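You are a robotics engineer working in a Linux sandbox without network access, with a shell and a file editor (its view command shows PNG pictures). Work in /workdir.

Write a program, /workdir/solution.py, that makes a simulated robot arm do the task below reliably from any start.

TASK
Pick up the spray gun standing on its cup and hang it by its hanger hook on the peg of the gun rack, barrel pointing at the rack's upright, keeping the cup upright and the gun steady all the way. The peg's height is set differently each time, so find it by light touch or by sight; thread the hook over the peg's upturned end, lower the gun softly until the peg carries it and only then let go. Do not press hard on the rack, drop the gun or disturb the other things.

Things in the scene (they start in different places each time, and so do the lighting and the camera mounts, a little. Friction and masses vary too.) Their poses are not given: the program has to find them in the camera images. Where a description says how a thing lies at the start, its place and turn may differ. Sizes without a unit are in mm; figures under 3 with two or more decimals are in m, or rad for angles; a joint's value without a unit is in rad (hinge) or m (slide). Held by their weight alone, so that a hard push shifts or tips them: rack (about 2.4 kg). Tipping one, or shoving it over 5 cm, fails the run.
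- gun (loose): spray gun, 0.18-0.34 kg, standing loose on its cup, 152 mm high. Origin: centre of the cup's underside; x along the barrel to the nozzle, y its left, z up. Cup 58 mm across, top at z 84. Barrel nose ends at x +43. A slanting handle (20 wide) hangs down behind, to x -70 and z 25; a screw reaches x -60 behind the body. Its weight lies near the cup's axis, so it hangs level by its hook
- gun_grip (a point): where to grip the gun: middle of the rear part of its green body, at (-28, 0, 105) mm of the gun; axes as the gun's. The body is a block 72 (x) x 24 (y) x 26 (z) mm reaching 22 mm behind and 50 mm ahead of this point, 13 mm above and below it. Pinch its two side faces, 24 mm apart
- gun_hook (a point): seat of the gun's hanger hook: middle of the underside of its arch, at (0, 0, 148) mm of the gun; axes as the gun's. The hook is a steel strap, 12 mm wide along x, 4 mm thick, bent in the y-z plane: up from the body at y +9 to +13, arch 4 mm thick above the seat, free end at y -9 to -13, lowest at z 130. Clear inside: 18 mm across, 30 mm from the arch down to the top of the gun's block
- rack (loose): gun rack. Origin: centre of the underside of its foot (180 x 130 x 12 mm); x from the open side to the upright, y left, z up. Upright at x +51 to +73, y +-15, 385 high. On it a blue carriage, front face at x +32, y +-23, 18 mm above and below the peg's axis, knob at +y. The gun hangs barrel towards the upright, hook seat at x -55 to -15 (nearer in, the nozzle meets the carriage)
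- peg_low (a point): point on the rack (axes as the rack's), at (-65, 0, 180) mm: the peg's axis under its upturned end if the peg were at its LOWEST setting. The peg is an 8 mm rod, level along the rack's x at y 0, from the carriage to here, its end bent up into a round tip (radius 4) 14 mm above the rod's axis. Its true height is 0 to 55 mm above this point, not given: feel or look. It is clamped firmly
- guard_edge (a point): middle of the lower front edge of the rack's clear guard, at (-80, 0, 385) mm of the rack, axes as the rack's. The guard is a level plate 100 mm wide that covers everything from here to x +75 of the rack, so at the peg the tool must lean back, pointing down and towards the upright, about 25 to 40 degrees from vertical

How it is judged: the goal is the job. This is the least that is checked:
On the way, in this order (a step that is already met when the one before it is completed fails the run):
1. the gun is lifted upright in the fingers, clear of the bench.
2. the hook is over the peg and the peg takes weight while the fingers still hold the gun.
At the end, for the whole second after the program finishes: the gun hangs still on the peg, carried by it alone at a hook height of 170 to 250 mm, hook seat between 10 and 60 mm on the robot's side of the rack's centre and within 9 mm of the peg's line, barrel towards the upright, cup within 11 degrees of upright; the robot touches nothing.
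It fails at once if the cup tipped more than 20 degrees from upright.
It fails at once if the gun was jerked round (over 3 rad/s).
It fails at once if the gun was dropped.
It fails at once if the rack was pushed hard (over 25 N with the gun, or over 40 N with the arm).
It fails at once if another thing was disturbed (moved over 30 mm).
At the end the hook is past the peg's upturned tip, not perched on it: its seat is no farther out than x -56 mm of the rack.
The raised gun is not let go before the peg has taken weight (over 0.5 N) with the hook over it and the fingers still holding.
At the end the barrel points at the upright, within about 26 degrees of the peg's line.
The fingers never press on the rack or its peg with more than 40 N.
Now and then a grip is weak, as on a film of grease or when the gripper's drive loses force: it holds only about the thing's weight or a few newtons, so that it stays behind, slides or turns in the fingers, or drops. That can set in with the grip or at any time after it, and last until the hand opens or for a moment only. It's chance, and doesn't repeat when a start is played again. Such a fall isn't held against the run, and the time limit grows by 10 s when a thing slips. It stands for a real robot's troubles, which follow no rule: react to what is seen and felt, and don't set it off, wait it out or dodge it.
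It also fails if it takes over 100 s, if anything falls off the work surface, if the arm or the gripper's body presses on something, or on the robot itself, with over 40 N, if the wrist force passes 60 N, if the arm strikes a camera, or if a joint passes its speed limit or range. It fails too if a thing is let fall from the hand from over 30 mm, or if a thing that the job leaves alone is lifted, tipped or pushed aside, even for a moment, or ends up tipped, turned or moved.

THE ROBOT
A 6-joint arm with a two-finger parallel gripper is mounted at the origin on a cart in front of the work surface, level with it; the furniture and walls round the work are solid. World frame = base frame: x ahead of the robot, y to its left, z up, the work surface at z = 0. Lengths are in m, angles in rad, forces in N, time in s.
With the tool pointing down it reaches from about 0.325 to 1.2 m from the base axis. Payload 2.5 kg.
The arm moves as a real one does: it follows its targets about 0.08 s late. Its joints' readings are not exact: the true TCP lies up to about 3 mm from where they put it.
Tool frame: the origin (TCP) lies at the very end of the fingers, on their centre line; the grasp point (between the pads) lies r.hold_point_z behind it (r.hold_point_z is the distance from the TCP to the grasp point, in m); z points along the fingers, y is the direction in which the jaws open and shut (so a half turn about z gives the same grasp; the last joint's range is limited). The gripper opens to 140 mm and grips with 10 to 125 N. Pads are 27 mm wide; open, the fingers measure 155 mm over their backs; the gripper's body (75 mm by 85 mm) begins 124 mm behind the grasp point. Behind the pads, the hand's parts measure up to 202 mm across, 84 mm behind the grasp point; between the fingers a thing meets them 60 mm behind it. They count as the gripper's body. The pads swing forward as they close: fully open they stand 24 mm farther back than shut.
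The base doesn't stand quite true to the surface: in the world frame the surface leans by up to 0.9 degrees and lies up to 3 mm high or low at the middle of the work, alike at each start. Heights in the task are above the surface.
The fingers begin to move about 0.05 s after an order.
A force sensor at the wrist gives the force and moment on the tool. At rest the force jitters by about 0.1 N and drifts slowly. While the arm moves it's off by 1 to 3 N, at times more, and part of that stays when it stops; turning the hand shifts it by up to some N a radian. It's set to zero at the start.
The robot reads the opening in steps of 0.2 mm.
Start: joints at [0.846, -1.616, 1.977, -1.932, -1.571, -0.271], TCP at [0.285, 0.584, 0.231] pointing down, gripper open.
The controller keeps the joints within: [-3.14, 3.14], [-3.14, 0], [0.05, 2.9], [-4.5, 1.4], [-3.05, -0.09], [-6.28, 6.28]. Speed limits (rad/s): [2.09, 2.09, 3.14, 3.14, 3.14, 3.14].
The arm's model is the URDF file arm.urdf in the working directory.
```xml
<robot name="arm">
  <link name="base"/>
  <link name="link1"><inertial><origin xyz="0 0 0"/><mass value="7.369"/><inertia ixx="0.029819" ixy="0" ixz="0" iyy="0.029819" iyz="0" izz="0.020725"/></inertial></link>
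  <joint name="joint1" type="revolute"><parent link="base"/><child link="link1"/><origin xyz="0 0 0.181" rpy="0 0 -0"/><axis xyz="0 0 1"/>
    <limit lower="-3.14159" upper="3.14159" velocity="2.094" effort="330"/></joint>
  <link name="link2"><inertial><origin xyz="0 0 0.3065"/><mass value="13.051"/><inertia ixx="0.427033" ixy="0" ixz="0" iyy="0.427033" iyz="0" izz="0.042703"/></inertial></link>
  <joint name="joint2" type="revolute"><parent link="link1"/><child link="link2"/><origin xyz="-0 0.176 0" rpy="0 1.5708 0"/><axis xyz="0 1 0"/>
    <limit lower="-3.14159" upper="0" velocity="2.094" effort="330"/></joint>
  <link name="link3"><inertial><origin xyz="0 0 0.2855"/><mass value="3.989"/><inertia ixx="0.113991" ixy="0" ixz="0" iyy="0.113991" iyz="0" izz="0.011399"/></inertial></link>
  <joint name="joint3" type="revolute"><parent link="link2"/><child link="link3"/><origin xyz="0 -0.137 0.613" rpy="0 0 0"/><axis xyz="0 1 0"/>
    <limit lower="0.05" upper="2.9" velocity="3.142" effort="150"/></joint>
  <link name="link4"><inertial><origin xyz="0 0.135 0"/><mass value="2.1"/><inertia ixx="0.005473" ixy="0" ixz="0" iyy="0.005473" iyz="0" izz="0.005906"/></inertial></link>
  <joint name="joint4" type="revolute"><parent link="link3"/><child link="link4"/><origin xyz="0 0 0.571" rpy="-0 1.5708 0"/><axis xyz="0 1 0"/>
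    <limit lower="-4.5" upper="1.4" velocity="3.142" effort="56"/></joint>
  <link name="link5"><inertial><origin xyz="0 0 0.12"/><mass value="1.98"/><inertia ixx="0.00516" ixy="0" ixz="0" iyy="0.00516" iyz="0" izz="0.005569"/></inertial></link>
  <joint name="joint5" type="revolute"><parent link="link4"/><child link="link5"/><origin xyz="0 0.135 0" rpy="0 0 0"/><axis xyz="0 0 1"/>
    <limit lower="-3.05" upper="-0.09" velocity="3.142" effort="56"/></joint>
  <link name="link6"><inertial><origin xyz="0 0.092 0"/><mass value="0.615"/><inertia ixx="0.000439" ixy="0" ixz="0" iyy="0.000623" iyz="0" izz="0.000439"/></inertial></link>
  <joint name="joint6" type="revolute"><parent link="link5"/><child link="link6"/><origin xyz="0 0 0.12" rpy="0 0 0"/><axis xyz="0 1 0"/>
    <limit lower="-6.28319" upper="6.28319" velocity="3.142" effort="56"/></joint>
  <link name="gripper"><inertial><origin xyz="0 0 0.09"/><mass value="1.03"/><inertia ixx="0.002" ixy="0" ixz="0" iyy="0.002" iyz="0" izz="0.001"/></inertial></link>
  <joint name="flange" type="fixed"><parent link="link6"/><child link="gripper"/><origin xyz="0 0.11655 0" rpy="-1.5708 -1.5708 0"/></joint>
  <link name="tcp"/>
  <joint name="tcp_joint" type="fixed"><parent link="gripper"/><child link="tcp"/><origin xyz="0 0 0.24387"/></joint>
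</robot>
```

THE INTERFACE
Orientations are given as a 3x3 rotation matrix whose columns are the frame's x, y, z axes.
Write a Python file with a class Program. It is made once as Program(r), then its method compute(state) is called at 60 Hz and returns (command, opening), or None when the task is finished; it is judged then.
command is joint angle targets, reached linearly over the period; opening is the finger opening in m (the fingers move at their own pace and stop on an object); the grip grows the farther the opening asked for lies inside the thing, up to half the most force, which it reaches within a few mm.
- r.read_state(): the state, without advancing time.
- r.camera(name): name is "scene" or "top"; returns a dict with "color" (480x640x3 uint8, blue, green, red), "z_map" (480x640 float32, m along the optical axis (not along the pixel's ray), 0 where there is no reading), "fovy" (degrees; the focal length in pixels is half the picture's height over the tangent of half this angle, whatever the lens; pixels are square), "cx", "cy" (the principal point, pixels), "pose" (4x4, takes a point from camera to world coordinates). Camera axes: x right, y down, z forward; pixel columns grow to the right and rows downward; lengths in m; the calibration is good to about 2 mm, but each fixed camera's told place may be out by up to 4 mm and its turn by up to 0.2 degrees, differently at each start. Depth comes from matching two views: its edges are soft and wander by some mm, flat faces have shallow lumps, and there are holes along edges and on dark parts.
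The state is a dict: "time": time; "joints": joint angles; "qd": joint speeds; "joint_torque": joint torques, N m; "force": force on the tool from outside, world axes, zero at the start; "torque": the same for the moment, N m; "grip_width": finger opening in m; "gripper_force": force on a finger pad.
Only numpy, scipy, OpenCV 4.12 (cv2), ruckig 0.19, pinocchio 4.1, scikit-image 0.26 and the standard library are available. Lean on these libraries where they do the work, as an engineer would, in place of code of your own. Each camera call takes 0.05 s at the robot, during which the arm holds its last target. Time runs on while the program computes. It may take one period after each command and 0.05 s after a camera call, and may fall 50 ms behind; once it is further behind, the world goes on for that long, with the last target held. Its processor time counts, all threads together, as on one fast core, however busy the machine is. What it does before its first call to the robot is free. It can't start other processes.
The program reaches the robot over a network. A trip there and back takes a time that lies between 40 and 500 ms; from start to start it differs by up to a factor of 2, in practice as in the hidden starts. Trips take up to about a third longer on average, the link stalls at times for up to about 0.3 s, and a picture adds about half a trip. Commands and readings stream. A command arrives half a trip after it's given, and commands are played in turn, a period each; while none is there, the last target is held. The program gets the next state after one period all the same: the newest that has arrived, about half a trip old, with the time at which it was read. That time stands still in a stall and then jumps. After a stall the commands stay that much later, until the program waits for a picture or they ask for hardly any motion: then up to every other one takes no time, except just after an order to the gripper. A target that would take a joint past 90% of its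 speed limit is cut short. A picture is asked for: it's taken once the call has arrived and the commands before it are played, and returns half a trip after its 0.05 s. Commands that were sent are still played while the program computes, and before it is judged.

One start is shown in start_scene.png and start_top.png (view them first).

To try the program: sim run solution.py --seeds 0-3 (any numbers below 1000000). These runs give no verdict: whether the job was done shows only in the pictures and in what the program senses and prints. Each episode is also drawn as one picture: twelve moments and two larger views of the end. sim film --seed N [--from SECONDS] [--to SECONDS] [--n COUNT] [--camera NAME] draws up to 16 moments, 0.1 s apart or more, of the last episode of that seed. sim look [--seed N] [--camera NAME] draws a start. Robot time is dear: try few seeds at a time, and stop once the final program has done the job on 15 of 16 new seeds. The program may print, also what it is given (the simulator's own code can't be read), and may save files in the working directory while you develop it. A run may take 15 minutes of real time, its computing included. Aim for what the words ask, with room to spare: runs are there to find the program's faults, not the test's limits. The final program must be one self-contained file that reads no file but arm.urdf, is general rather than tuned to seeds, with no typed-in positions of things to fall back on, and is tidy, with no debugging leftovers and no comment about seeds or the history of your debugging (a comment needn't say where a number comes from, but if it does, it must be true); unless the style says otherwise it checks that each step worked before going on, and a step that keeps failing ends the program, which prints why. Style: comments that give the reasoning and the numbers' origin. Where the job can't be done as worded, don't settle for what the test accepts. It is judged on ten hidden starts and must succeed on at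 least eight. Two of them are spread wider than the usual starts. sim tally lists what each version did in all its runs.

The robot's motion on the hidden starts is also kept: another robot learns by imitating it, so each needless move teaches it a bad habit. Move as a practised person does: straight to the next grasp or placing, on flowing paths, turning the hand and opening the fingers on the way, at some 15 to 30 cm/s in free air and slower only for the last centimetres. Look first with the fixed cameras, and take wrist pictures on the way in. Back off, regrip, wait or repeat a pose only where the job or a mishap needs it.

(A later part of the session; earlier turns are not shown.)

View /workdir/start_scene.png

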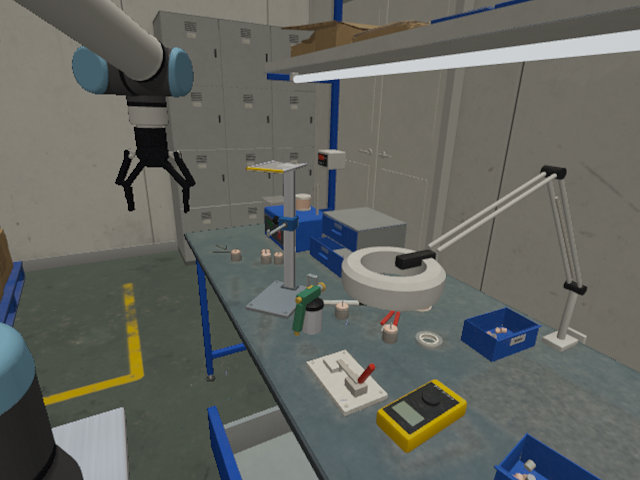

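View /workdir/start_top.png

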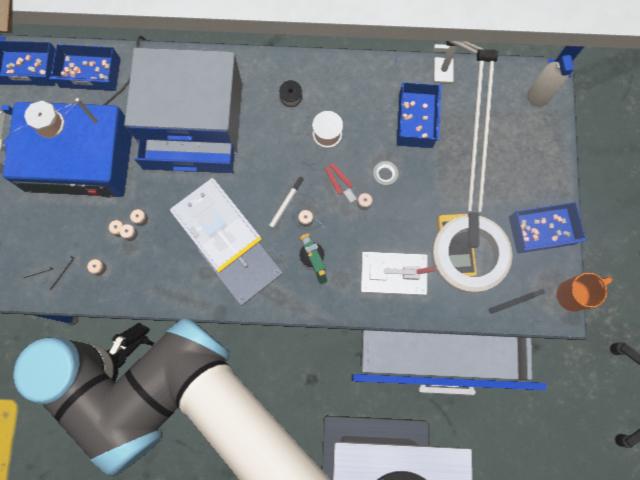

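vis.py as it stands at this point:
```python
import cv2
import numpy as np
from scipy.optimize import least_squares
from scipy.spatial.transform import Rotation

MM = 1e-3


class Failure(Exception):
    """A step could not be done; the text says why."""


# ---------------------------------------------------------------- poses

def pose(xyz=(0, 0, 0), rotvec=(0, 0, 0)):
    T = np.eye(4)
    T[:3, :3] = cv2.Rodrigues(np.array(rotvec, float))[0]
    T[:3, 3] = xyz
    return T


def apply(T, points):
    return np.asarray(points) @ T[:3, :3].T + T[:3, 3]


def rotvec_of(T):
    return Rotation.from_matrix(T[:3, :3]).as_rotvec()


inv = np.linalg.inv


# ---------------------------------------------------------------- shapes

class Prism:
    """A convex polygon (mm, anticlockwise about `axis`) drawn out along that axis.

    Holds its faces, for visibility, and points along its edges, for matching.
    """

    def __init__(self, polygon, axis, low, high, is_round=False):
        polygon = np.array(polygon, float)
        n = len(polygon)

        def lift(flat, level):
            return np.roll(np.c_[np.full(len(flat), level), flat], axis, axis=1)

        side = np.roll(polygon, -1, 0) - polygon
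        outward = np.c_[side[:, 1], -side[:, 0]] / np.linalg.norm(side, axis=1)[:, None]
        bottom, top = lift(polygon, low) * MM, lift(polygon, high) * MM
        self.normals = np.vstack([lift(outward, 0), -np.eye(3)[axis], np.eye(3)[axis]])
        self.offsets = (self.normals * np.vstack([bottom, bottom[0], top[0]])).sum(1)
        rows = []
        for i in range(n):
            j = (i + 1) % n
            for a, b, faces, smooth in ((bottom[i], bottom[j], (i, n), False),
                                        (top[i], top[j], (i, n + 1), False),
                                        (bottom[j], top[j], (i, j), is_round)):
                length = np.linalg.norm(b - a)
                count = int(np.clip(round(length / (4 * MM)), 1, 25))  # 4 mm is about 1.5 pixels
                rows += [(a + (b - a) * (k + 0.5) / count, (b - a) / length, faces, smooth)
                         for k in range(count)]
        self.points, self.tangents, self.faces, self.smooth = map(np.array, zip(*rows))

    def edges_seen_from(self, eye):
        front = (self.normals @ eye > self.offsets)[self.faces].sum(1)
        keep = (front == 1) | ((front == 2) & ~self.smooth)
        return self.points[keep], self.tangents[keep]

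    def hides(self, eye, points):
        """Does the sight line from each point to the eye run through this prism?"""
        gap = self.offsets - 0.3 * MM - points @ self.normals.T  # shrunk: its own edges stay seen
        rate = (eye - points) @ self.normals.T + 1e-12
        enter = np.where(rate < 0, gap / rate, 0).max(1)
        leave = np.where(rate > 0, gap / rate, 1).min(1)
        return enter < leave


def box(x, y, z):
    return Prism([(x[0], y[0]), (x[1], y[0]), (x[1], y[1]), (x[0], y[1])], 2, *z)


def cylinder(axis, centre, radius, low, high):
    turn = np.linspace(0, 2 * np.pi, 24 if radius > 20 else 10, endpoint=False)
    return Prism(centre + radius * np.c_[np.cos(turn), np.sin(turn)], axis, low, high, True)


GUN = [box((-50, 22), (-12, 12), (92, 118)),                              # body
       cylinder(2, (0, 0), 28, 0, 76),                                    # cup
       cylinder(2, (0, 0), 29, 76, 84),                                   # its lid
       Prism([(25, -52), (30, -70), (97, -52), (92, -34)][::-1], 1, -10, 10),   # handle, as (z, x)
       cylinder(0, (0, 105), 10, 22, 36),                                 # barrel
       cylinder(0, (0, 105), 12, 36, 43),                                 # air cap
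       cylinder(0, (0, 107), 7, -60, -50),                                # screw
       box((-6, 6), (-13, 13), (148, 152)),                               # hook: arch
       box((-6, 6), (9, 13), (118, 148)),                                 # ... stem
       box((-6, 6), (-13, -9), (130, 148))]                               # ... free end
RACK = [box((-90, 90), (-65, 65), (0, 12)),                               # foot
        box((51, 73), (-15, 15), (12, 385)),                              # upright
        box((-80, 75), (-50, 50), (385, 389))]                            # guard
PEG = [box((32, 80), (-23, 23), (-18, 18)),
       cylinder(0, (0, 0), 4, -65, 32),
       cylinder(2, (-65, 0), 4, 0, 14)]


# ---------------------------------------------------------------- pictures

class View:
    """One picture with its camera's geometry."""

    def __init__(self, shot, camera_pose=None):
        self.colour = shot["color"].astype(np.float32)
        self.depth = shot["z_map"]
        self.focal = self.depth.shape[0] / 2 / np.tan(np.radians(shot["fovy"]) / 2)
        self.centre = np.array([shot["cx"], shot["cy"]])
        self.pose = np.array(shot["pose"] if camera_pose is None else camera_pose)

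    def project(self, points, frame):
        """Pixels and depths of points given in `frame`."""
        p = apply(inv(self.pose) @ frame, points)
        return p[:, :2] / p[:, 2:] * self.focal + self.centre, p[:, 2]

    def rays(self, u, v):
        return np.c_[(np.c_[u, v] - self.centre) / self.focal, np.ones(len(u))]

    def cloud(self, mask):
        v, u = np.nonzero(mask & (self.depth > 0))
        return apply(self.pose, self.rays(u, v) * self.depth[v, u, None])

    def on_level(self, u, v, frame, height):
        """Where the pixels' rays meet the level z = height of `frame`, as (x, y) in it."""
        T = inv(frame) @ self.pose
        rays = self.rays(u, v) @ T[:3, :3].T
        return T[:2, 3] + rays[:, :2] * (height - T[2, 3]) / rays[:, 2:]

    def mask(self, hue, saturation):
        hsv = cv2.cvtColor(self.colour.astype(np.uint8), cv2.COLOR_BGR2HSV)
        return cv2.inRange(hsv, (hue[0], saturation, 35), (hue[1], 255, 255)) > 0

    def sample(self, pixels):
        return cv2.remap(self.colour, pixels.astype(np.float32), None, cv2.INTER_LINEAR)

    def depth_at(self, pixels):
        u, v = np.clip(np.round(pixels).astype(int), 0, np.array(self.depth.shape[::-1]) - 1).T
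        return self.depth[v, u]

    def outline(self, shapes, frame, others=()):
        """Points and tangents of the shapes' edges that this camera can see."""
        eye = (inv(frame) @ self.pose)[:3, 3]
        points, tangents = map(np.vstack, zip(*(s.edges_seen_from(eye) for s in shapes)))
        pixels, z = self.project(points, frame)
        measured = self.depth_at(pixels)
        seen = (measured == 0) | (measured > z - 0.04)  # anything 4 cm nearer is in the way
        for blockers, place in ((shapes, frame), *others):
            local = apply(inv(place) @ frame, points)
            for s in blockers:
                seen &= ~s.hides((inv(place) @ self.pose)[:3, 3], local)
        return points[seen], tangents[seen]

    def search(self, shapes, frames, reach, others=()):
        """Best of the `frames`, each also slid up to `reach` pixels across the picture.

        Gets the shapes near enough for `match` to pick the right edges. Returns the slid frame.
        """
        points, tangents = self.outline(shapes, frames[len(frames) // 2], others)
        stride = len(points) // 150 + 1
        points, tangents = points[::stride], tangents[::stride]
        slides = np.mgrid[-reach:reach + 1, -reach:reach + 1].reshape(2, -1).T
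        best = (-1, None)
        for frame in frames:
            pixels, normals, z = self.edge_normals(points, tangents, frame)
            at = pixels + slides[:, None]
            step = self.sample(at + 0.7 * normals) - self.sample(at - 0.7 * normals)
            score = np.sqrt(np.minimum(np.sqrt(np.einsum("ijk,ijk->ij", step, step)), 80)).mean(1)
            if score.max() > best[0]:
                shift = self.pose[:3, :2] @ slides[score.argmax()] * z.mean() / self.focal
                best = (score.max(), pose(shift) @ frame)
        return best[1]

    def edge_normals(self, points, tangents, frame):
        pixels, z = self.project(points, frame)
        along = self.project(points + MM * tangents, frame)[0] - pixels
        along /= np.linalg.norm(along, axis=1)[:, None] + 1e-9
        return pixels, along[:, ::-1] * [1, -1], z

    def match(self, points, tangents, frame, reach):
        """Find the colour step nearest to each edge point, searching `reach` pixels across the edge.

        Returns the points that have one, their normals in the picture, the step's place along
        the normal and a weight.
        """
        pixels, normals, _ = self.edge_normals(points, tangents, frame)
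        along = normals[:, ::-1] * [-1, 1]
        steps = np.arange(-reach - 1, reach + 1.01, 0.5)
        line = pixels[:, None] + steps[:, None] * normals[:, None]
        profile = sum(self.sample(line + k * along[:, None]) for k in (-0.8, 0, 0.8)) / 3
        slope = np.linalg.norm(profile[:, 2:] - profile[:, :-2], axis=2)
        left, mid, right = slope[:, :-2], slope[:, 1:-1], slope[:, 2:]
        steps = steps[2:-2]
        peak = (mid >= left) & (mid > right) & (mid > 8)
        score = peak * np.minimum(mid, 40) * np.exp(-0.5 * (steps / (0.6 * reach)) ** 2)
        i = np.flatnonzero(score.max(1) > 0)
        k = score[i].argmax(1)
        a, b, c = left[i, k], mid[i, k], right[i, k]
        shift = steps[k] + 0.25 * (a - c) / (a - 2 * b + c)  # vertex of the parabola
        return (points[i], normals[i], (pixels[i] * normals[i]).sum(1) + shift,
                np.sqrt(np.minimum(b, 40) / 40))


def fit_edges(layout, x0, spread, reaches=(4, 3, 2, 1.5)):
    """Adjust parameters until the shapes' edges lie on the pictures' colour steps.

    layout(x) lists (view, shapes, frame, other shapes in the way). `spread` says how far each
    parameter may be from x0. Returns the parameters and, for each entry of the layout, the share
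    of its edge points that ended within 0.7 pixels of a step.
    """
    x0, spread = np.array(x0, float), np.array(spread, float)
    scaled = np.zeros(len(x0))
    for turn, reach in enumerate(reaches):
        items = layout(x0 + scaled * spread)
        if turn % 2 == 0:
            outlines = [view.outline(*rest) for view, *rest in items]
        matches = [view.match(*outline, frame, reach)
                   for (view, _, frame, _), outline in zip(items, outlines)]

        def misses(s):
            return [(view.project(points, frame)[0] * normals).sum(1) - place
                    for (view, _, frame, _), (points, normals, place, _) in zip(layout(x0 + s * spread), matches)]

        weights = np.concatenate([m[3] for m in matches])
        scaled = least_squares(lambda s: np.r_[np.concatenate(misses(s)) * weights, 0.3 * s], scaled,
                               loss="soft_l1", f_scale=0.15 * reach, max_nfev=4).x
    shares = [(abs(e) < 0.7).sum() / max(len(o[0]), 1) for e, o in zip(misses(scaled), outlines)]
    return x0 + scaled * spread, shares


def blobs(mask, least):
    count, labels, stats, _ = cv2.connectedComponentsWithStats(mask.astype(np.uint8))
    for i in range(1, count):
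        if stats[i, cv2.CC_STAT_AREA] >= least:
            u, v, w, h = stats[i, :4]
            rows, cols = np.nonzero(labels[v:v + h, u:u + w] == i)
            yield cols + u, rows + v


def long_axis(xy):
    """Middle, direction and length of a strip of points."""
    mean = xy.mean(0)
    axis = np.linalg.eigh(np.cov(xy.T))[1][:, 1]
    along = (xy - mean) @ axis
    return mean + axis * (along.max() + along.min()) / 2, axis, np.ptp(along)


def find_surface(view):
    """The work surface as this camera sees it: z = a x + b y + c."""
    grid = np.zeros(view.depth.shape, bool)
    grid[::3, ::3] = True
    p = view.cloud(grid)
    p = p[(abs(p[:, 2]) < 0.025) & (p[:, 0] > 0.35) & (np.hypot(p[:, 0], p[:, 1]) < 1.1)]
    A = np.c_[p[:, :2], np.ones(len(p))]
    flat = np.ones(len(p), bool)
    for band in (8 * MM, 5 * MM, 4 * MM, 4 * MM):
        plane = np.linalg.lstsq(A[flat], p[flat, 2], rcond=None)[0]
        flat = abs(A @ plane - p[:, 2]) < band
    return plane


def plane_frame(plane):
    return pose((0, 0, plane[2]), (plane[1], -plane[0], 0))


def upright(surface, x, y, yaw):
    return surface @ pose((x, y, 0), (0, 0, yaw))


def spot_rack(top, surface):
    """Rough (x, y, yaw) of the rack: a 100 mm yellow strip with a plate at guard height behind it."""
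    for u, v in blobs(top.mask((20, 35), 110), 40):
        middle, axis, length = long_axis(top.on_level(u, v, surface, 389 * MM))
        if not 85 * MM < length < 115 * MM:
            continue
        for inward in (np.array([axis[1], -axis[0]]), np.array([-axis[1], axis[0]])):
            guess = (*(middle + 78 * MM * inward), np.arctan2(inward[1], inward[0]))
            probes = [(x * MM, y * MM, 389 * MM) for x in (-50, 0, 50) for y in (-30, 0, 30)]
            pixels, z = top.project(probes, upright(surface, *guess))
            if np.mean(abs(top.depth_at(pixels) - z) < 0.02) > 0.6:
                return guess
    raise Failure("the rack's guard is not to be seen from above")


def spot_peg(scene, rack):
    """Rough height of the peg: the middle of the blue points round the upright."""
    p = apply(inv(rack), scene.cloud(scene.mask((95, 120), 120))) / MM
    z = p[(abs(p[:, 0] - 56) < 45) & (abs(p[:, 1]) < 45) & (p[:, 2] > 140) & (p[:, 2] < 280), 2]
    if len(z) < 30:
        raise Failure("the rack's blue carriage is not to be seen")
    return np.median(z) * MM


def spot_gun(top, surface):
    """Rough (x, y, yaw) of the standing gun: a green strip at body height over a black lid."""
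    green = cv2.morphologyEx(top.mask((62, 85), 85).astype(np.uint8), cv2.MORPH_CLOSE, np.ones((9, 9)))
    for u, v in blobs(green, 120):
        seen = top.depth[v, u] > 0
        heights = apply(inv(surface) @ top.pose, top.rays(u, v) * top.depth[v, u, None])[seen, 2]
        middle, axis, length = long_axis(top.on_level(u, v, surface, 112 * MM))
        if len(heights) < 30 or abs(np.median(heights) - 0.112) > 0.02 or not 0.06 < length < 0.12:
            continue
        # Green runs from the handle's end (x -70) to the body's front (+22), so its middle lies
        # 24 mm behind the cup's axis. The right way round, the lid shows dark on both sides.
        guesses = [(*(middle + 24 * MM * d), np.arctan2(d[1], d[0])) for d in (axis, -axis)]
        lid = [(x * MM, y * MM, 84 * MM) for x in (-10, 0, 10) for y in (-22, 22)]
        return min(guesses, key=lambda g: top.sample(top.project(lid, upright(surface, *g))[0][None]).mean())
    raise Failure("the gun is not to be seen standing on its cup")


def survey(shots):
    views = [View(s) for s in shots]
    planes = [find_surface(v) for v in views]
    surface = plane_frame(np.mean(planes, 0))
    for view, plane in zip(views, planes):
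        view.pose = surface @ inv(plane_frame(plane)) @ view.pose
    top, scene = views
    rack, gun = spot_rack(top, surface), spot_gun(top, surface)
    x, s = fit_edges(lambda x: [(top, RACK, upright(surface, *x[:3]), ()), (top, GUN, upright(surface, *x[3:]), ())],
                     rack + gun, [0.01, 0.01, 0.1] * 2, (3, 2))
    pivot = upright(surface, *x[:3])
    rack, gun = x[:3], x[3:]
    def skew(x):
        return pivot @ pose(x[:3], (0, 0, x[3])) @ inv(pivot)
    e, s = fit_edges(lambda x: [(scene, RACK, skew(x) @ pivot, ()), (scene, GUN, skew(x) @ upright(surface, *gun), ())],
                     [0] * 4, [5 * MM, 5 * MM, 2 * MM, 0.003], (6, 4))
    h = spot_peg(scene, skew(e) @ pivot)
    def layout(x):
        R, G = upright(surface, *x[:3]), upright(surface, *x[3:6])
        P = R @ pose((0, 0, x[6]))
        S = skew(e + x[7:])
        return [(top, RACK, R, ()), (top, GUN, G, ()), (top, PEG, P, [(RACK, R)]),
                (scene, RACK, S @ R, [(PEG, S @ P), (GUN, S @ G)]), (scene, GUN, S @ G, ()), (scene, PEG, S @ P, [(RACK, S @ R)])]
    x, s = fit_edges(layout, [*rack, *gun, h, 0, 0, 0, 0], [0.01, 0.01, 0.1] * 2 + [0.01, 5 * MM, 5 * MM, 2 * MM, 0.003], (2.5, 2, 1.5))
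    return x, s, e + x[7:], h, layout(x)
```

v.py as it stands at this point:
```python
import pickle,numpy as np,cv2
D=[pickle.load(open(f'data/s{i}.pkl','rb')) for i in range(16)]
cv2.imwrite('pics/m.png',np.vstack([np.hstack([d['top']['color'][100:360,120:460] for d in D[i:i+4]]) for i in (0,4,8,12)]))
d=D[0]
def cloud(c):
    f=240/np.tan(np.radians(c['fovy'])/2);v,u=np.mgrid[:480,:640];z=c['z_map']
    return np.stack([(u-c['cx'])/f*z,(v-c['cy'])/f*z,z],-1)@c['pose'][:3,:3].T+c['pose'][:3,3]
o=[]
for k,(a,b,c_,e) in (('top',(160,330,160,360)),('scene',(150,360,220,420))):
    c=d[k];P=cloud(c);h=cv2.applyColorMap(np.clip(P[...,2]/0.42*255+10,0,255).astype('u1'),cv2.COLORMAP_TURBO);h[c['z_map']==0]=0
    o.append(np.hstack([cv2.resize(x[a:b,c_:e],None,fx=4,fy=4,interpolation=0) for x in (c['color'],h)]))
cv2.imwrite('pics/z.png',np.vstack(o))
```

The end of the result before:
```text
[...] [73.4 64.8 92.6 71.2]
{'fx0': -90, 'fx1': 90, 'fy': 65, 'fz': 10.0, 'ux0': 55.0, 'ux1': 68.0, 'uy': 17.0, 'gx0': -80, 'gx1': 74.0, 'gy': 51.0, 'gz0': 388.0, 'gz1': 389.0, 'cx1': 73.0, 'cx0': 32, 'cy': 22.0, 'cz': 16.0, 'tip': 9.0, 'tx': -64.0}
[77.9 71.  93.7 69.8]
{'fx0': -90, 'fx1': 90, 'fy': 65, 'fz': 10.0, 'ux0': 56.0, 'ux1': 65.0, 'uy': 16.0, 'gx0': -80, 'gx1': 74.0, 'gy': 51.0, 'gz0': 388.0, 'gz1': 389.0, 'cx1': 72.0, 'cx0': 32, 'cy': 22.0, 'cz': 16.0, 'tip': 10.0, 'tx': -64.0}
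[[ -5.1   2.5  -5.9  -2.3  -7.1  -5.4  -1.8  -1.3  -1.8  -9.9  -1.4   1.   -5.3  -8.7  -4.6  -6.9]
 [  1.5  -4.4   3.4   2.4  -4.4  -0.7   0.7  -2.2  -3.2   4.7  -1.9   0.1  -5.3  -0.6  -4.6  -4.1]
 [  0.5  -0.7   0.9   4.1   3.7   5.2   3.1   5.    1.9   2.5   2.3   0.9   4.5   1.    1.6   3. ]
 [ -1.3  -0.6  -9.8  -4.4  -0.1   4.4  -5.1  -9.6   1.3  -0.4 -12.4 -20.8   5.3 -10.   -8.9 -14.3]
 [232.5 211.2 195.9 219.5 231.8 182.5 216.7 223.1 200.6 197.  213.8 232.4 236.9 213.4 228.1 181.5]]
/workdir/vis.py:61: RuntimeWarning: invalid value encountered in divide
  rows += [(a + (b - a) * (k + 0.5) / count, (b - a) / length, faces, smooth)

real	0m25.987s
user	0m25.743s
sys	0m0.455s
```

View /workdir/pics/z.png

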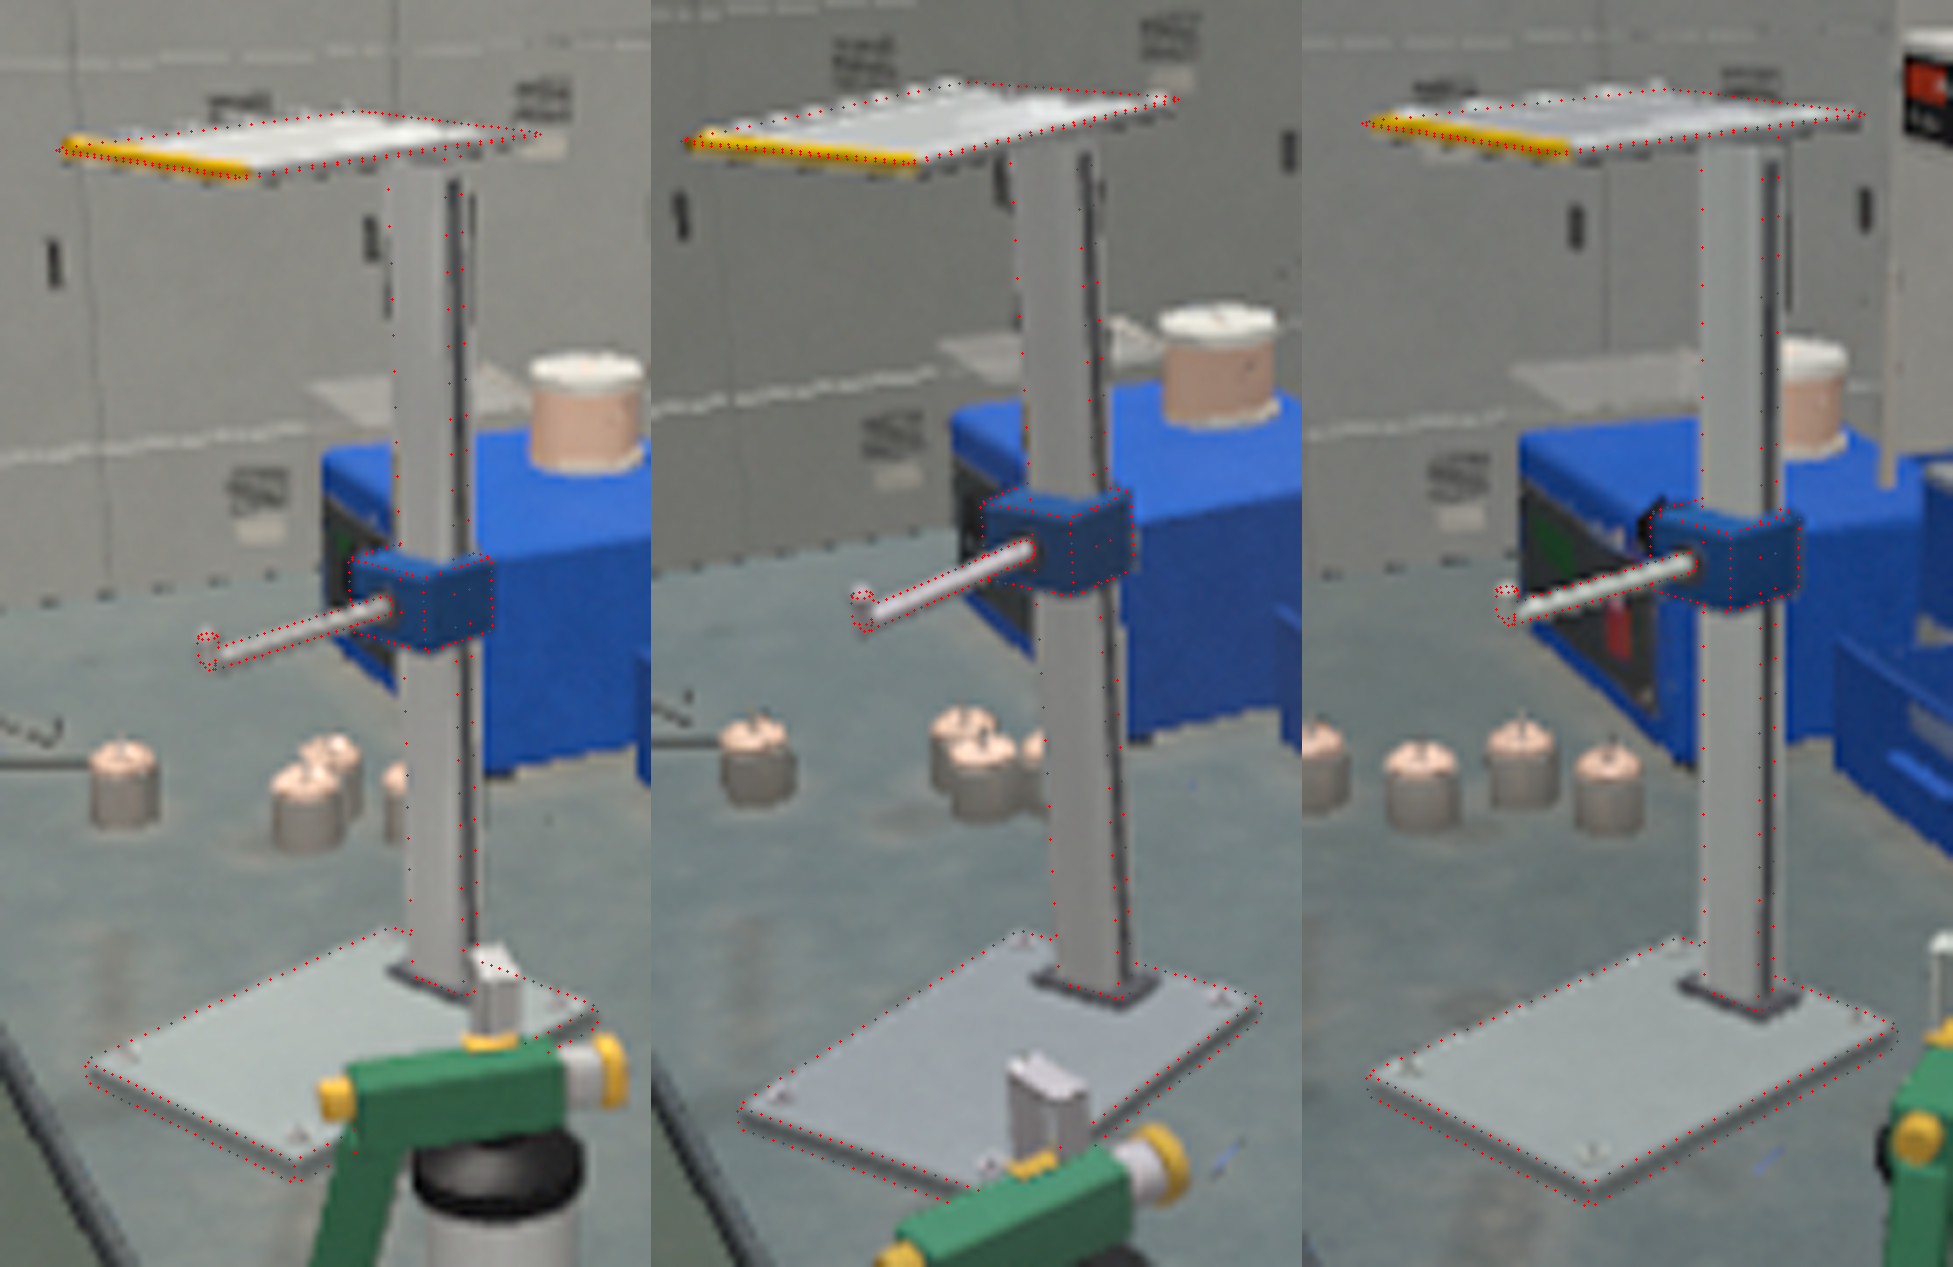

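```bash
cd /workdir; python3 - <<'E'
s=open('vis.py').read()
s=s[:s.index('def survey(shots)')]
s=s.replace('''import cv2
import numpy as np
from scipy.optimize import least_squares
''','''"""Hang the spray gun on the rack's peg."""
import os
from collections import deque

import cv2
import numpy as np
import pinocchio as pin
from ruckig import InputParameter, Ruckig, Trajectory
from scipy.interpolate import BSpline
from scipy.optimize import least_squares
from scipy.spatial import cKDTree
''')
a=s.index('GUN = [');b=s.index('# ---------------------------------------------------------------- pictures')
s=s[:a]+'''# Sizes are the task's. Those it leaves out (cup under the lid, handle's corners, barrel, screw,
# back of the carriage, guard's thickness) were measured in the cameras' pictures.
GUN = [box((-50, 22), (-12, 12), (92, 118)),                                # body
       cylinder(2, (0, 0), 26, 2, 72),                                      # cup
       cylinder(2, (0, 0), 29.5, 72, 82),                                   # its lid
       Prism([(29, -52), (33, -68), (92, -49), (92, -35)], 1, -10, 10),     # handle, as (z, x)
       cylinder(0, (0, 105), 10, 22, 36),                                   # barrel
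       cylinder(0, (0, 105), 11.5, 36, 43),                                 # air cap
       cylinder(0, (0, 109), 6, -60, -50),                                  # screw
       box((-6, 6), (-13, 13), (148, 152)),                                 # hook: arch,
       box((-6, 6), (9, 13), (118, 148)),                                   # stem
       box((-6, 6), (-13, -9), (130, 148))]                                 # and free end
RACK = [box((-90, 90), (-65, 65), (0, 11)),                                 # foot
        box((-80, 75), (-50, 50), (386, 390))]                              # guard
UPRIGHT = [box((51, 73), (-15, 15), (12, 385))]     # its groove misleads edge matching: only hides
PEG = [box((32, 74), (-23, 23), (-17, 17)),                                 # carriage; z 0 is the rod's axis
       cylinder(0, (0, 0), 4, -65, 32),                                     # rod
       cylinder(2, (-65, 0), 4, 0, 13)]                                     # upturned end
# In the tool's frame, shut on the gun's body: the two fingers and their links.
FINGERS = [box((-15, 15), (12, 24), (-70, 1)), box((-15, 15), (-24, -12), (-70, 1)),
           box((-20, 20), (-62, 62), (-200, -68))]


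'''+s[b:]
s+='''class Cameras:
    """Both fixed cameras, brought to agree with each other at the rack, and what they found there."""

    def __init__(self, shots):
        self.top, self.scene = top, scene = [View(shot) for shot in shots]
        # Each camera's told pose is a little out, and its idea of the surface with it. The mean
        # of the two planes is the better one; each camera is levelled to that.
        planes = [find_surface(top), find_surface(scene)]
        self.surface = surface = plane_frame(np.mean(planes, 0))
        for view, plane in zip((top, scene), planes):
            view.pose = surface @ inv(plane_frame(plane)) @ view.pose

        # From above, the rack's place and turn are the sharpest.
        rough = upright(surface, *spot_rack(top, surface))
        x, (share,) = fit_edges(lambda x: [(top, RACK, rough @ flat(x), ())], [0.01, 0.01, 0.1], (4, 3, 2, 1.5))
        self.rack = rack = rough @ flat(x)

        # From the side: the peg's height, and how far this camera disagrees about the rack.
        seen = scene.search(RACK, [rack], 6)
        height = spot_peg(scene, seen)

        def layout(x):
            frame = seen @ pose(x[:3], (0, 0, x[3]))
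            peg = frame @ pose((0, 0, height + x[4]))
            return [(scene, RACK, frame, [(UPRIGHT, frame)]), (scene, PEG, peg, [(UPRIGHT, frame)])]

        x, shares = fit_edges(layout, [3 * MM, 3 * MM, 2 * MM, 0.003, 5 * MM], (3, 2, 1.5, 1.5))
        self.peg = rack @ pose((0, 0, height + x[4]))
        scene.pose = rack @ inv(layout(x)[0][2]) @ scene.pose
        self.shares = [share] + shares
        if min(share, *shares) < 0.35 or not 0.17 < height + x[4] < 0.245:
            raise Failure("the rack in the pictures does not match its description")

    def update(self, shots):
        self.top, self.scene = View(shots[0], self.top.pose), View(shots[1], self.scene.pose)

    def standing_gun(self):
        """Pose of the gun on the surface, from above."""
        top = self.top
        rough = upright(self.surface, *spot_gun(top, self.surface))
        rough = top.search(GUN, [rough @ flat((0, 0, turn)) for turn in np.linspace(-0.12, 0.12, 5)], 5)
        # The search slides across the picture, off the surface: go back along the sight line.
        pixel = top.project([(0, 0, GRIP[2])], rough)[0][0]
        x, y = top.on_level(pixel[:1], pixel[1:], self.surface, GRIP[2])[0]
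        rough = upright(self.surface, x, y, rotvec_of(inv(self.surface) @ rough)[2])
        x, (share,) = fit_edges(lambda x: [(top, GUN, rough @ flat(x), ())], [5 * MM, 5 * MM, 0.1], (2, 1.5, 1.5))
        self.shares = [share]
        if share < 0.45:
            raise Failure("the gun does not stand on its cup")
        return rough @ flat(x)

    def raised_gun(self, expected, hand):
        """Pose of the gun near `expected`, from both cameras, or None if it is not there."""
        others = [(FINGERS, hand), (RACK + UPRIGHT, self.rack)]
        # Between flat pads the gun can slide and pitch, but hardly roll or swivel.
        pitched = [expected @ pose(GRIP, (0, pitch, 0)) @ pose(-GRIP) for pitch in np.linspace(-0.3, 0.3, 9)]
        side = self.scene.search(GUN, pitched, 7, others) @ pose(GRIP)
        above = self.top.search(GUN, [expected @ pose(GRIP, rotvec_of(inv(expected) @ side)) @ pose(-GRIP)],
                                6, others) @ pose(GRIP)
        # Each camera gives a sight line to the grip point; start from where they cross.
        lines = [T[:3, 3] - view.pose[:3, 3] for T, view in ((side, self.scene), (above, self.top))]
        lengths = np.linalg.lstsq(np.c_[lines[0], -lines[1]], above[:3, 3] - side[:3, 3], rcond=None)[0]
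        rough = pose(lines[0] * lengths[0]) @ side

        def layout(x):
            gun = rough @ pose(x[:3], x[3:]) @ pose(-GRIP)
            return [(self.top, GUN, gun, others), (self.scene, GUN, gun, others)]

        x, shares = fit_edges(layout, [5 * MM] * 3 + [0.002, 0.05, 0.002], (2.5, 2, 1.5, 1.5))
        self.shares, self.layout = shares, layout(x)
        return layout(x)[0][2] if min(shares) > 0.4 else None

    def obstacles(self):
        """Points on everything that stands on or over the surface."""
        points = [apply(frame, s.points) for shapes, frame in ((RACK + UPRIGHT, self.rack), (PEG, self.peg))
                  for s in shapes]
        for view in (self.top, self.scene):
            # Soft depth edges leave points in mid-air; keep only where the depth is smooth.
            smooth = cv2.morphologyEx(view.depth, cv2.MORPH_GRADIENT, np.ones((3, 3))) < 0.02
            smooth[::2] = smooth[:, ::2] = False
            p = view.cloud(smooth)
            points.append(p[(apply(inv(self.surface), p)[:, 2] > 0.015) & (np.linalg.norm(p, axis=1) < 1.2)])
        return np.vstack(points)


# ---------------------------------------------------------------- arm and paths

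class Arm:
    # Balls that enclose the links: (frame, from, to, radius), estimated from the pictures and
    # from the task's sizes of the hand, with the fingers part open.
    LINKS = [("link3", (0, 0, 0.25), (0, 0, 0.571), 0.06),
             ("link4", (0, 0, 0), (0, 0.135, 0), 0.06),
             ("link5", (0, 0, -0.02), (0, 0, 0.12), 0.06),
             ("link6", (0, -0.02, 0), (0, 0.2, 0), 0.055),
             ("tcp", (0, -0.06, -0.11), (0, 0.06, -0.11), 0.035),
             ("tcp", (0, -0.045, -0.06), (0, 0.045, -0.06), 0.025),
             ("tcp", (0, -0.03, -0.015), (0, 0.03, -0.015), 0.02)]
    LOW = np.array([-3.14, -3.14, 0.05, -4.5, -3.05, -6.28]) + 0.03   # the controller's range, less a margin
    HIGH = np.array([3.14, 0, 2.9, 1.4, -0.09, 6.28]) - 0.03

    def __init__(self):
        beside = os.path.join(os.path.dirname(os.path.abspath(globals().get("__file__", "."))), "arm.urdf")
        self.model = pin.buildModelFromUrdf(beside if os.path.exists(beside) else "arm.urdf")
        self.data = self.model.createData()
        self.tcp = self.model.getFrameId("tcp")
        self.balls = [(self.model.getFrameId(name), np.linspace(a, b, 5)) for name, a, b, _ in self.LINKS]
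        self.radii = np.repeat([link[3] for link in self.LINKS], 5)

    def hand(self, q):
        pin.framesForwardKinematics(self.model, self.data, q)
        return self.data.oMf[self.tcp].homogeneous

    def joints(self, hand, q):
        """Joint angles near q for this hand pose (Newton's method), or None if out of reach."""
        for _ in range(20):
            error = pin.log6(pin.SE3(inv(self.hand(q)) @ hand)).vector
            if abs(error).max() < 1e-6:
                return q if np.all((q > self.LOW) & (q < self.HIGH)) else None
            J = pin.computeFrameJacobian(self.model, self.data, q, self.tcp)
            q = q + np.clip(np.linalg.solve(J, error), -0.3, 0.3)
        return None

    def centres(self, q):
        self.hand(q)
        return np.vstack([apply(self.data.oMf[frame].homogeneous, p) for frame, p in self.balls])


class Path:
    """A hand path that rounds off the corners of a polygon and turns the hand on the way."""

    def __init__(self, start, corners, end, turn=(0, 1)):
        polygon = np.array([start[:3, 3], *corners, end[:3, 3]])
        degree = min(2, len(polygon) - 1)
        knots = np.r_[[0] * degree, np.linspace(0, 1, len(polygon) - degree + 1), [1] * degree]
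        self.curve = BSpline(knots, polygon, degree)
        self.marks = np.linspace(0, 1, 1000)
        self.arc = np.r_[0, np.cumsum(np.linalg.norm(np.diff(self.curve(self.marks), axis=0), axis=1))]
        self.length = max(self.arc[-1], 1e-6)
        self.start, self.rotvec, self.turn = start, rotvec_of(inv(start) @ end), turn

    def at(self, distance):
        k = np.clip((distance / self.length - self.turn[0]) / (self.turn[1] - self.turn[0]), 0, 1)
        T = self.start @ pose(rotvec=self.rotvec * k * k * (3 - 2 * k))
        T[:3, 3] = self.curve(np.interp(distance, self.arc, self.marks))
        return T


def timing(stages, acceleration):
    """Distances, one per period, for stages of (distance reached, top speed, speed on arrival)."""
    plan, out, clock = InputParameter(1), [], DT
    plan.max_acceleration, plan.max_jerk = [acceleration], [6 * acceleration]
    for distance, top_speed, end_speed in stages:
        plan.target_position, plan.target_velocity, plan.max_velocity = [distance], [end_speed], [top_speed]
        motion = Trajectory(1)
        Ruckig(1).calculate(plan, motion)
        while clock < motion.duration:
            out.append(motion.at_time(clock)[0][0])
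            clock += DT
        clock -= motion.duration
        plan.current_position, plan.current_velocity = [distance], [end_speed]
    return out + [stages[-1][0]]


# ---------------------------------------------------------------- the job

class Program:
    def __init__(self, r):
        self.r = r
        self.arm = Arm()
        self.history = deque(maxlen=60)
        self.steps = self.run()

    def compute(self, state):
        if not self.history:
            self.q, self.opening = np.array(state["joints"]), state["grip_width"]
        self.state = state
        if not self.history or state["time"] > self.history[-1]["time"]:
            self.history.append(state)
        try:
            next(self.steps)
        except StopIteration:
            return None
        except Failure as why:
            print("Stopped:", why)
            return None
        return self.q, self.opening

    @property
    def hand(self):
        return self.arm.hand(self.q)

    def force(self, count=4):
        return np.mean([s["force"] for s in list(self.history)[-count:]], 0)

    def shots(self):
        return [self.r.camera("top"), self.r.camera("scene")]

    def note(self, *a):
        pass

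    def wait(self, seconds):
        for _ in range(round(seconds / DT)):
            yield

    def follow(self, path, distances, opening=None, stop=lambda: False):
        first = self.opening
        for i, distance in enumerate(distances):
            if stop():
                return True
            q = self.arm.joints(path.at(distance), self.q)
            if q is None:
                raise Failure("the path leaves the arm's reach")
            self.q = q
            if opening is not None:
                self.opening = first + (opening - first) * min(1, 2 * (i + 1) / len(distances))
            yield
        return False

    def jaws(self, opening, speed):
        while self.opening != opening:
            self.opening = float(np.clip(opening, self.opening - speed * DT, self.opening + speed * DT))
            yield

    def clearance(self, path, in_hand):
        q, centres, radii = self.q, [], self.arm.radii
        if in_hand is not None:
            radii = np.r_[radii, GUN_BALLS[:, 3]]
        for distance in np.linspace(0, path.length, 20)[1:]:
            hand = path.at(distance)
            q = self.arm.joints(hand, q)
            if q is None:
                return np.full(19, -1.0)
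            centres.append(self.arm.centres(q))
            if in_hand is not None:
                centres[-1] = np.vstack([centres[-1], apply(hand @ in_hand, GUN_BALLS[:, :3])])
        return (self.obstacles.query(centres, distance_upper_bound=0.11)[0] - radii).min(1)

    def route(self, leave, arrive, end, turn, in_hand=None):
        start = self.hand
        a, b = ([start[:3, 3]] + leave)[-1], (arrive + [end[:3, 3]])[0]
        # The corner is put where the straight line passes the peg's tip, and moved out from there.
        tip = apply(self.cameras.peg, (-0.065, 0, 0))
        share = np.clip((tip - a)[:2] @ (b - a)[:2] / ((b - a)[:2] @ (b - a)[:2] + 1e-9), 0.3, 0.7)
        best = (np.inf, None, None)
        for out in np.arange(0, 0.25, 0.04):
            corner = a + share * (b - a) - out * self.cameras.rack[:3, 0]
            path = Path(start, leave + [corner] + arrive, end, turn)
            gaps = self.clearance(path, in_hand)
            # Room that the ends themselves lack cannot be asked of the way between them.
            lack = np.maximum(min(0.03, gaps[0], gaps[-1]) - gaps, 0).max() if gaps.min() > -1 else 1
            if path.length + 10 * lack < best[0]:
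                best = (path.length + 10 * lack, path, gaps.min(), out)
            if lack == 0:
                break
        self.note("route", best[0], best[2:])
        if best[2] < -0.01:
            raise Failure("no free way for the arm")
        return best[1]

    def run(self):
        self.cameras = cameras = Cameras(self.shots())
        self.note("rack", cameras.peg[:3, 3], cameras.shares)
        gun = cameras.standing_gun()
        self.note("gun", gun[:3, 3], cameras.shares)
        p = cameras.obstacles()
        local = apply(inv(gun), p)
        own = (np.linalg.norm(p[:, None] - self.arm.centres(self.q)[::2], axis=2).min(1) < 0.11) | (p[:, 0] < 0.33)
        own |= (abs(local[:, 0] + 0.015) < 0.075) & (abs(local[:, 1]) < 0.045) & (local[:, 2] < 0.17)
        self.obstacles = cKDTree(p[~own])
        grips = [gun @ pose(GRIP, (0, np.pi - LEAN, 0)) @ pose((0, 0, self.r.hold_point_z), (0, 0, t)) for t in (0, np.pi)]
        grasp = min(grips, key=lambda T: np.linalg.norm(rotvec_of(inv(self.hand) @ T)))
        path = self.route([], [apply(grasp, (0, 0, -d)) for d in (0.11, 0.04)], grasp, (0, 0.8))
        self.note("approach")
        yield from self.follow(path, timing([(path.length - 0.025, 0.28, 0.08), (path.length, 0.08, 0)], 0.6), 0.055)
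        self.note("close")
        yield from self.jaws(0.016, 0.06)
        while self.state["gripper_force"] < 20 and self.state["grip_width"] > 0.018:
            yield
        in_hand = inv(grasp) @ gun
        look = cameras.peg @ pose((-0.13, 0, -0.127)) @ inv(in_hand)
        rise = look[2, 3] - grasp[2, 3]
        path = self.route([grasp[:3, 3] + (0, 0, rise * k) for k in (0.4, 1.1)], [], look, (0.15, 1), in_hand)
        self.note("carry")
        yield from self.follow(path, timing([(0.01, 0.06, 0.06), (path.length, 0.22, 0)], 0.5))
        yield from self.wait(0.08)
        self.note("look")
        cameras.update(self.shots())
        seen = cameras.raised_gun(look @ in_hand, look)
        if seen is None:
            raise Failure("lost")
        d = inv(look @ in_hand) @ seen
        self.note("seen", d[:3, 3] * 1e3, np.degrees(rotvec_of(d)), cameras.shares)
        in_hand = inv(look) @ seen

        def hand_for(x, z):
            return cameras.peg @ pose((x, 0, z - 0.148)) @ inv(in_hand)

        end = hand_for(-0.04, 0.008)
        path = Path(self.hand, [hand_for(x, 0.021)[:3, 3] for x in (-0.12, -0.1, -0.06, -0.04)], end, (0, 0.25))
        f0 = self.force()
        self.note("thread")
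        yield from self.follow(path, timing([(path.length, 0.04, 0)], 0.2), stop=lambda: np.linalg.norm(self.force() - f0) > 7)
        path = Path(self.hand, [], hand_for(-0.04, -0.002))
        self.note("lower")
        yield from self.wait(0.3)
        f0 = self.force()
        yield from self.follow(path, timing([(path.length, 0.003, 0)], 0.2), stop=lambda: (self.force() - f0)[2] > 2.0)
        self.note("touch", (inv(cameras.peg) @ self.arm.hand(self.state["joints"]) @ in_hand @ pose((0, 0, 0.148)))[:3, 3] * 1e3)
        yield from self.wait(0.5)
        self.note("open")
        yield from self.jaws(0.055, 0.04)
        path = Path(self.hand, [], self.hand @ pose((0, 0, -0.09)))
        self.note("retreat")
        yield from self.follow(path, timing([(path.length, 0.15, 0)], 0.4))
        yield from self.wait(0.1)
        for k in range(3):
            cameras.update(self.shots())
            seen = cameras.raised_gun(cameras.peg @ pose((-0.04, 0, -0.144)), self.hand)
            if seen is not None:
                d = inv(cameras.peg) @ seen @ pose((0, 0, 0.148))
                self.note("hang", d[:3, 3] * 1e3, np.degrees(rotvec_of(d)), cameras.shares)
'''
s=s.replace('''MM = 1e-3
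''','''MM = 1e-3
DT = 1 / 60
LEAN = np.radians(33)
GRIP = np.array([-32, 0, 110]) * MM
GUN_BALLS = np.array([(0, 0, 25, 33), (0, 0, 65, 33), (30, 0, 105, 15), (0, 0, 138, 16),
                      (-60, 0, 35, 18), (-50, 0, 70, 18)]) * MM
''')
s=s.replace('''def upright(surface, x, y, yaw):
    return surface @ pose((x, y, 0), (0, 0, yaw))
''','''def flat(x_y_yaw):
    x, y, yaw = x_y_yaw
    return pose((x, y, 0), (0, 0, yaw))


def upright(surface, *x_y_yaw):
    return surface @ flat(x_y_yaw)
''')
s=s.replace("flat = np.ones(len(p), bool)","level = np.ones(len(p), bool)").replace("A[flat], p[flat, 2]","A[level], p[level, 2]").replace("flat = abs(A","level = abs(A").replace("def lift(flat, level)","def lift(xy, level)").replace("len(flat), level), flat]","len(xy), level), xy]")
s=s.replace("def fit_edges(layout, x0, spread, reaches=(4, 3, 2, 1.5)):","def fit_edges(layout, spread, reaches):").replace("x0, spread = np.array(x0, float), np.array(spread, float)\n    scaled = np.zeros(len(x0))","spread = np.array(spread, float)\n    scaled = np.zeros(len(spread))").replace("x0 + ","").replace("from x0","from zero")
open('solution.py','w').write(s)
E
cat > tail.py <<'E'

import pickle as _pk
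np.set_printoptions(suppress=True,precision=3,linewidth=200)
_Base=Program
class Program(_Base):
    def __init__(s,r):
        s.log=[];s.notes=[];s.pics=[]
        super().__init__(r)
    def note(s,*a):
        print(f"{s.state['time']:.2f}",*[np.array(x) if isinstance(x,(list,tuple)) else x for x in a]);s.notes.append((len(s.log),a))
    def shots(s):
        x=super().shots();s.pics.append((x,s.q.copy()));return x
    def compute(s,st):
        o=super().compute(st)
        s.log.append((st,s.q.copy(),s.opening))
        if o is None:
            h=int(s.pics[0][0][0]['color'].sum());print('ID',h)
            _pk.dump((s.log,s.notes,s.pics),open(f'/workdir/data/r{h}.pkl','wb'))
        return o
E
cat > go.sh <<'E'
cat solution.py tail.py > dev.py
sim run dev.py --seeds $1 > run.log; cat run.log
awk '/^seed/{s=$2; sub(":","",s)} /^ *ID/{print "mv data/r"$2".pkl data/run"s".pkl"}' run.log | sh
E
cat > off.py <<'E'
# offline dry run of survey and planning on recorded pictures
import pickle,time,sys
src=open('solution.py').read();exec(src)
np.set_printoptions(suppress=True,precision=3,linewidth=200)
for i in range(16):
    d=pickle.load(open(f'data/s{i}.pkl','rb'))
    class R:
        hold_point_z=.0188
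        def camera(s,k): return d[k]
    class P(Program):
        def note(s,*a):
            print(*[np.array(x) if isinstance(x,(list,tuple)) else x for x in a],end=' | ')
            if a[0]=='approach':print(round(time.process_time()-t,2),end=' ')
            if a[0]=='look': raise Failure('')
    p=P(R());st=dict(d['st']);t=time.process_time();Q=[]
    while 1:
        o=p.compute(st)
        if o is None:break
        Q.append(o[0]);st=dict(st,time=st['time']+DT,joints=o[0],grip_width=max(o[1],.024),gripper_force=50.*(o[1]<.02))
    Q=np.array(Q);print('   ',i,len(Q)/60,Q.min(0),Q.max(0),abs(np.diff(Q,axis=0)).max(0)*60)
E
OMP_NUM_THREADS=1 python3 off.py
```

```text
rack [0.621 0.363 0.235] [0.817 0.762 0.656] | gun [0.689 0.149 0.003] [0.831] | route 0.6365362986263299 [0.039 0.   ] | approach | 0.51 close | route 0.31580849850716775 [0.023 0.04 ] | carry | look | Stopped: 
    0 6.066666666666666 [-0.122 -2.041  1.977 -3.095 -1.702 -0.571] [ 0.846 -1.521  2.55  -1.932 -1.244  0.158] [0.524 0.606 0.407 0.676 0.541 0.893]
rack [0.542 0.333 0.211] [0.749 0.727 0.667] | gun [0.66  0.213 0.001] [0.804] | route 0.6569066447923779 [0.029 0.16 ] | approach | 0.23 close | route 0.3678213047316709 [0.017 0.04 ] | carry | look | Stopped: 
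    1 6.066666666666666 [-0.178 -2.299  1.977 -3.087 -1.578 -0.66 ] [ 0.846 -1.561  2.682 -1.932 -1.2   -0.206] [0.806 0.762 0.531 0.888 0.364 0.658]
rack [0.551 0.455 0.194] [0.932 0.703 0.669] | gun [ 0.523  0.214 -0.002] [0.834] | route 0.4914150206479005 [0.073 0.   ] | approach | 0.18 close | route 0.25590807709456903 [0.023 0.   ] | carry | look | Stopped: 
    2 5.283333333333333 [ 0.223 -2.006  1.977 -3.054 -1.856 -0.293] [ 0.846 -1.616  2.651 -1.932 -1.571  0.438] [0.683 0.65  0.586 0.826 0.399 0.981]
rack [0.594 0.403 0.213] [0.825 0.633 0.633] | gun [ 0.502  0.224 -0.006] [0.875] | route 0.4934911026195519 [inf  0.] | approach | 0.18 close | route 0.1982858106179478 [0.023 0.   ] | carry | look | Stopped: 
    3 5.016666666666667 [ 0.044 -2.187  1.977 -3.065 -1.66  -0.3  ] [ 0.846 -1.616  2.731 -1.932 -1.43   0.065] [0.883 0.857 0.638 0.997 0.419 0.64 ]
rack [0.536 0.441 0.229] [0.911 0.724 0.576] | gun [ 0.558  0.298 -0.003] [0.887] | route 0.48565747119461466 [0.04 0.  ] | approach | 0.19 close | route 0.25156599736611335 [0.023 0.04 ] | carry | look | Stopped: 
    4 5.25 [-0.058 -2.12   1.977 -2.987 -1.571 -0.586] [ 0.846 -1.616  2.612 -1.932 -1.239 -0.271] [0.851 0.804 0.605 0.926 0.462 0.461]
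rack [0.545 0.433 0.178] [0.857 0.79  0.55 ] | gun [ 0.624  0.286 -0.004] [0.845] | route 0.5044800406650229 [0.032 0.04 ] | approach | 0.2 close | route 0.26550826080054996 [0.023 0.04 ] | carry | look | Stopped: 
    5 5.366666666666666 [ 0.24  -1.917  1.977 -3.103 -1.721 -0.303] [ 0.846 -1.523  2.635 -1.932 -1.554  0.199] [0.418 0.605 0.538 0.845 0.265 0.662]
rack [0.544 0.425 0.215] [0.917 0.75  0.64 ] | gun [0.467 0.156 0.001] [0.863] | route 0.5489639961640685 [inf  0.] | approach | 0.17 close | route 0.2732676737812872 [0.023 0.   ] | carry | look | Stopped: 
    6 5.566666666666666 [-0.391 -2.595  1.977 -2.78  -1.589 -0.547] [ 0.846 -1.616  2.829 -1.932 -1.254 -0.154] [1.486 1.057 0.621 1.461 0.753 1.173]
rack [0.544 0.468 0.222] [0.727 0.733 0.686] | gun [ 0.552  0.306 -0.002] [0.863] | route 0.4567251325043994 [0.054 0.   ] | approach | 0.19 close | route 0.2170177473482512 [0.022 0.   ] | carry | look | Stopped: 
    7 4.916666666666667 [ 0.117 -2.018  1.977 -3.096 -1.585 -0.545] [ 0.846 -1.616  2.609 -1.932 -1.261 -0.077] [0.669 0.753 0.631 0.892 0.527 0.854]
rack [0.542 0.357 0.198] [0.795 0.701 0.658] | gun [0.682 0.107 0.   ] [0.783] | route 0.6777948968235284 [0.046 0.08 ] | approach | 0.19 close | route 0.3617901870410884 [0.023 0.04 ] | carry | look | Stopped: 
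    8 6.433333333333334 [-0.162 -2.218  1.977 -3.108 -1.661 -0.579] [ 0.846 -1.544  2.689 -1.932 -1.243  0.084] [0.509 0.648 0.461 0.642 0.471 0.775]
rack [0.541 0.471 0.195] [0.847 0.783 0.719] | gun [ 0.546  0.187 -0.001] [0.794] | route 0.5585087587790822 [0.057 0.   ] | approach | 0.16 close | route 0.27229265977338973 [0.023 0.   ] | carry | look | Stopped: 
    9 5.583333333333333 [-0.299 -2.249  1.977 -2.933 -1.572 -0.625] [ 0.846 -1.616  2.705 -1.932 -1.216 -0.271] [0.986 0.915 0.573 1.13  0.492 0.655]
rack [0.55  0.445 0.215] [0.801 0.756 0.702] | gun [0.661 0.157 0.002] [0.726] | route 0.6286654330455199 [0.043 0.   ] | approach | 0.21 close | route 0.38251410593949925 [0.023 0.   ] | carry | look | Stopped: 
    10 6.333333333333333 [-0.177 -1.989  1.977 -3.061 -1.577 -0.342] [ 0.846 -1.597  2.589 -1.932 -1.366 -0.165] [0.616 0.71  0.45  0.728 0.285 0.438]
rack [0.542 0.46  0.227] [0.858 0.629 0.733] | gun [ 0.499  0.28  -0.004] [0.873] | route 0.4487355439697232 [0.065 0.   ] | approach | 0.18 close | route 0.23514255661401115 [0.023 0.   ] | carry | look | Stopped: 
    11 5.033333333333333 [ 0.168 -2.116  1.977 -3.075 -1.625 -0.299] [ 0.846 -1.616  2.694 -1.932 -1.51   0.011] [0.773 0.822 0.684 0.935 0.335 0.523]
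rack [0.58  0.407 0.236] [0.724 0.753 0.413] | gun [ 0.613  0.184 -0.   ] [0.834] | route 0.5573579611336212 [0.056 0.   ] | approach | 0.16 close | route 0.31734108798811467 [0.023 0.04 ] | carry | look | Stopped: 
    12 5.8 [ 0.116 -2.064  1.977 -3.079 -1.84  -0.302] [ 0.846 -1.589  2.576 -1.932 -1.459  0.402] [0.587 0.598 0.476 0.698 0.452 0.844]
rack [0.584 0.416 0.217] [0.792 0.762 0.781] | gun [0.614 0.182 0.005] [0.731] | route 0.6189731447354495 [0.033 0.   ] | approach | 0.18 close | route 0.3223537707601966 [0.023 0.04 ] | carry | look | Stopped: 
    13 6.033333333333333 [-0.42  -2.077  1.977 -2.776 -1.571 -1.139] [ 0.846 -1.616  2.601 -1.932 -1.043 -0.069] [0.925 0.713 0.466 0.902 0.614 1.062]
rack [0.546 0.469 0.228] [0.812 0.769 0.7  ] | gun [0.572 0.232 0.   ] [0.752] | route 0.5449373392727092 [0.056 0.   ] | approach | 0.18 close | route 0.318845755849845 [0.023 0.   ] | carry | look | Stopped: 
    14 5.75 [-0.256 -2.124  1.977 -2.893 -1.578 -0.782] [ 0.846 -1.616  2.625 -1.932 -1.151 -0.014] [0.924 0.81  0.554 0.997 0.503 0.706]
rack [0.553 0.449 0.178] [0.832 0.787 0.713] | gun [ 0.502  0.178 -0.003] [0.825] | route 0.5209037919374456 [inf  0.] | approach | 0.17 close | route 0.24294294546986103 [0.023 0.   ] | carry | look | Stopped: 
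    15 5.316666666666666 [ 0.068 -2.173  1.977 -3.047 -1.762 -0.296] [ 0.846 -1.616  2.737 -1.932 -1.43   0.26 ] [0.901 0.792 0.598 0.95  0.48  0.749]
```

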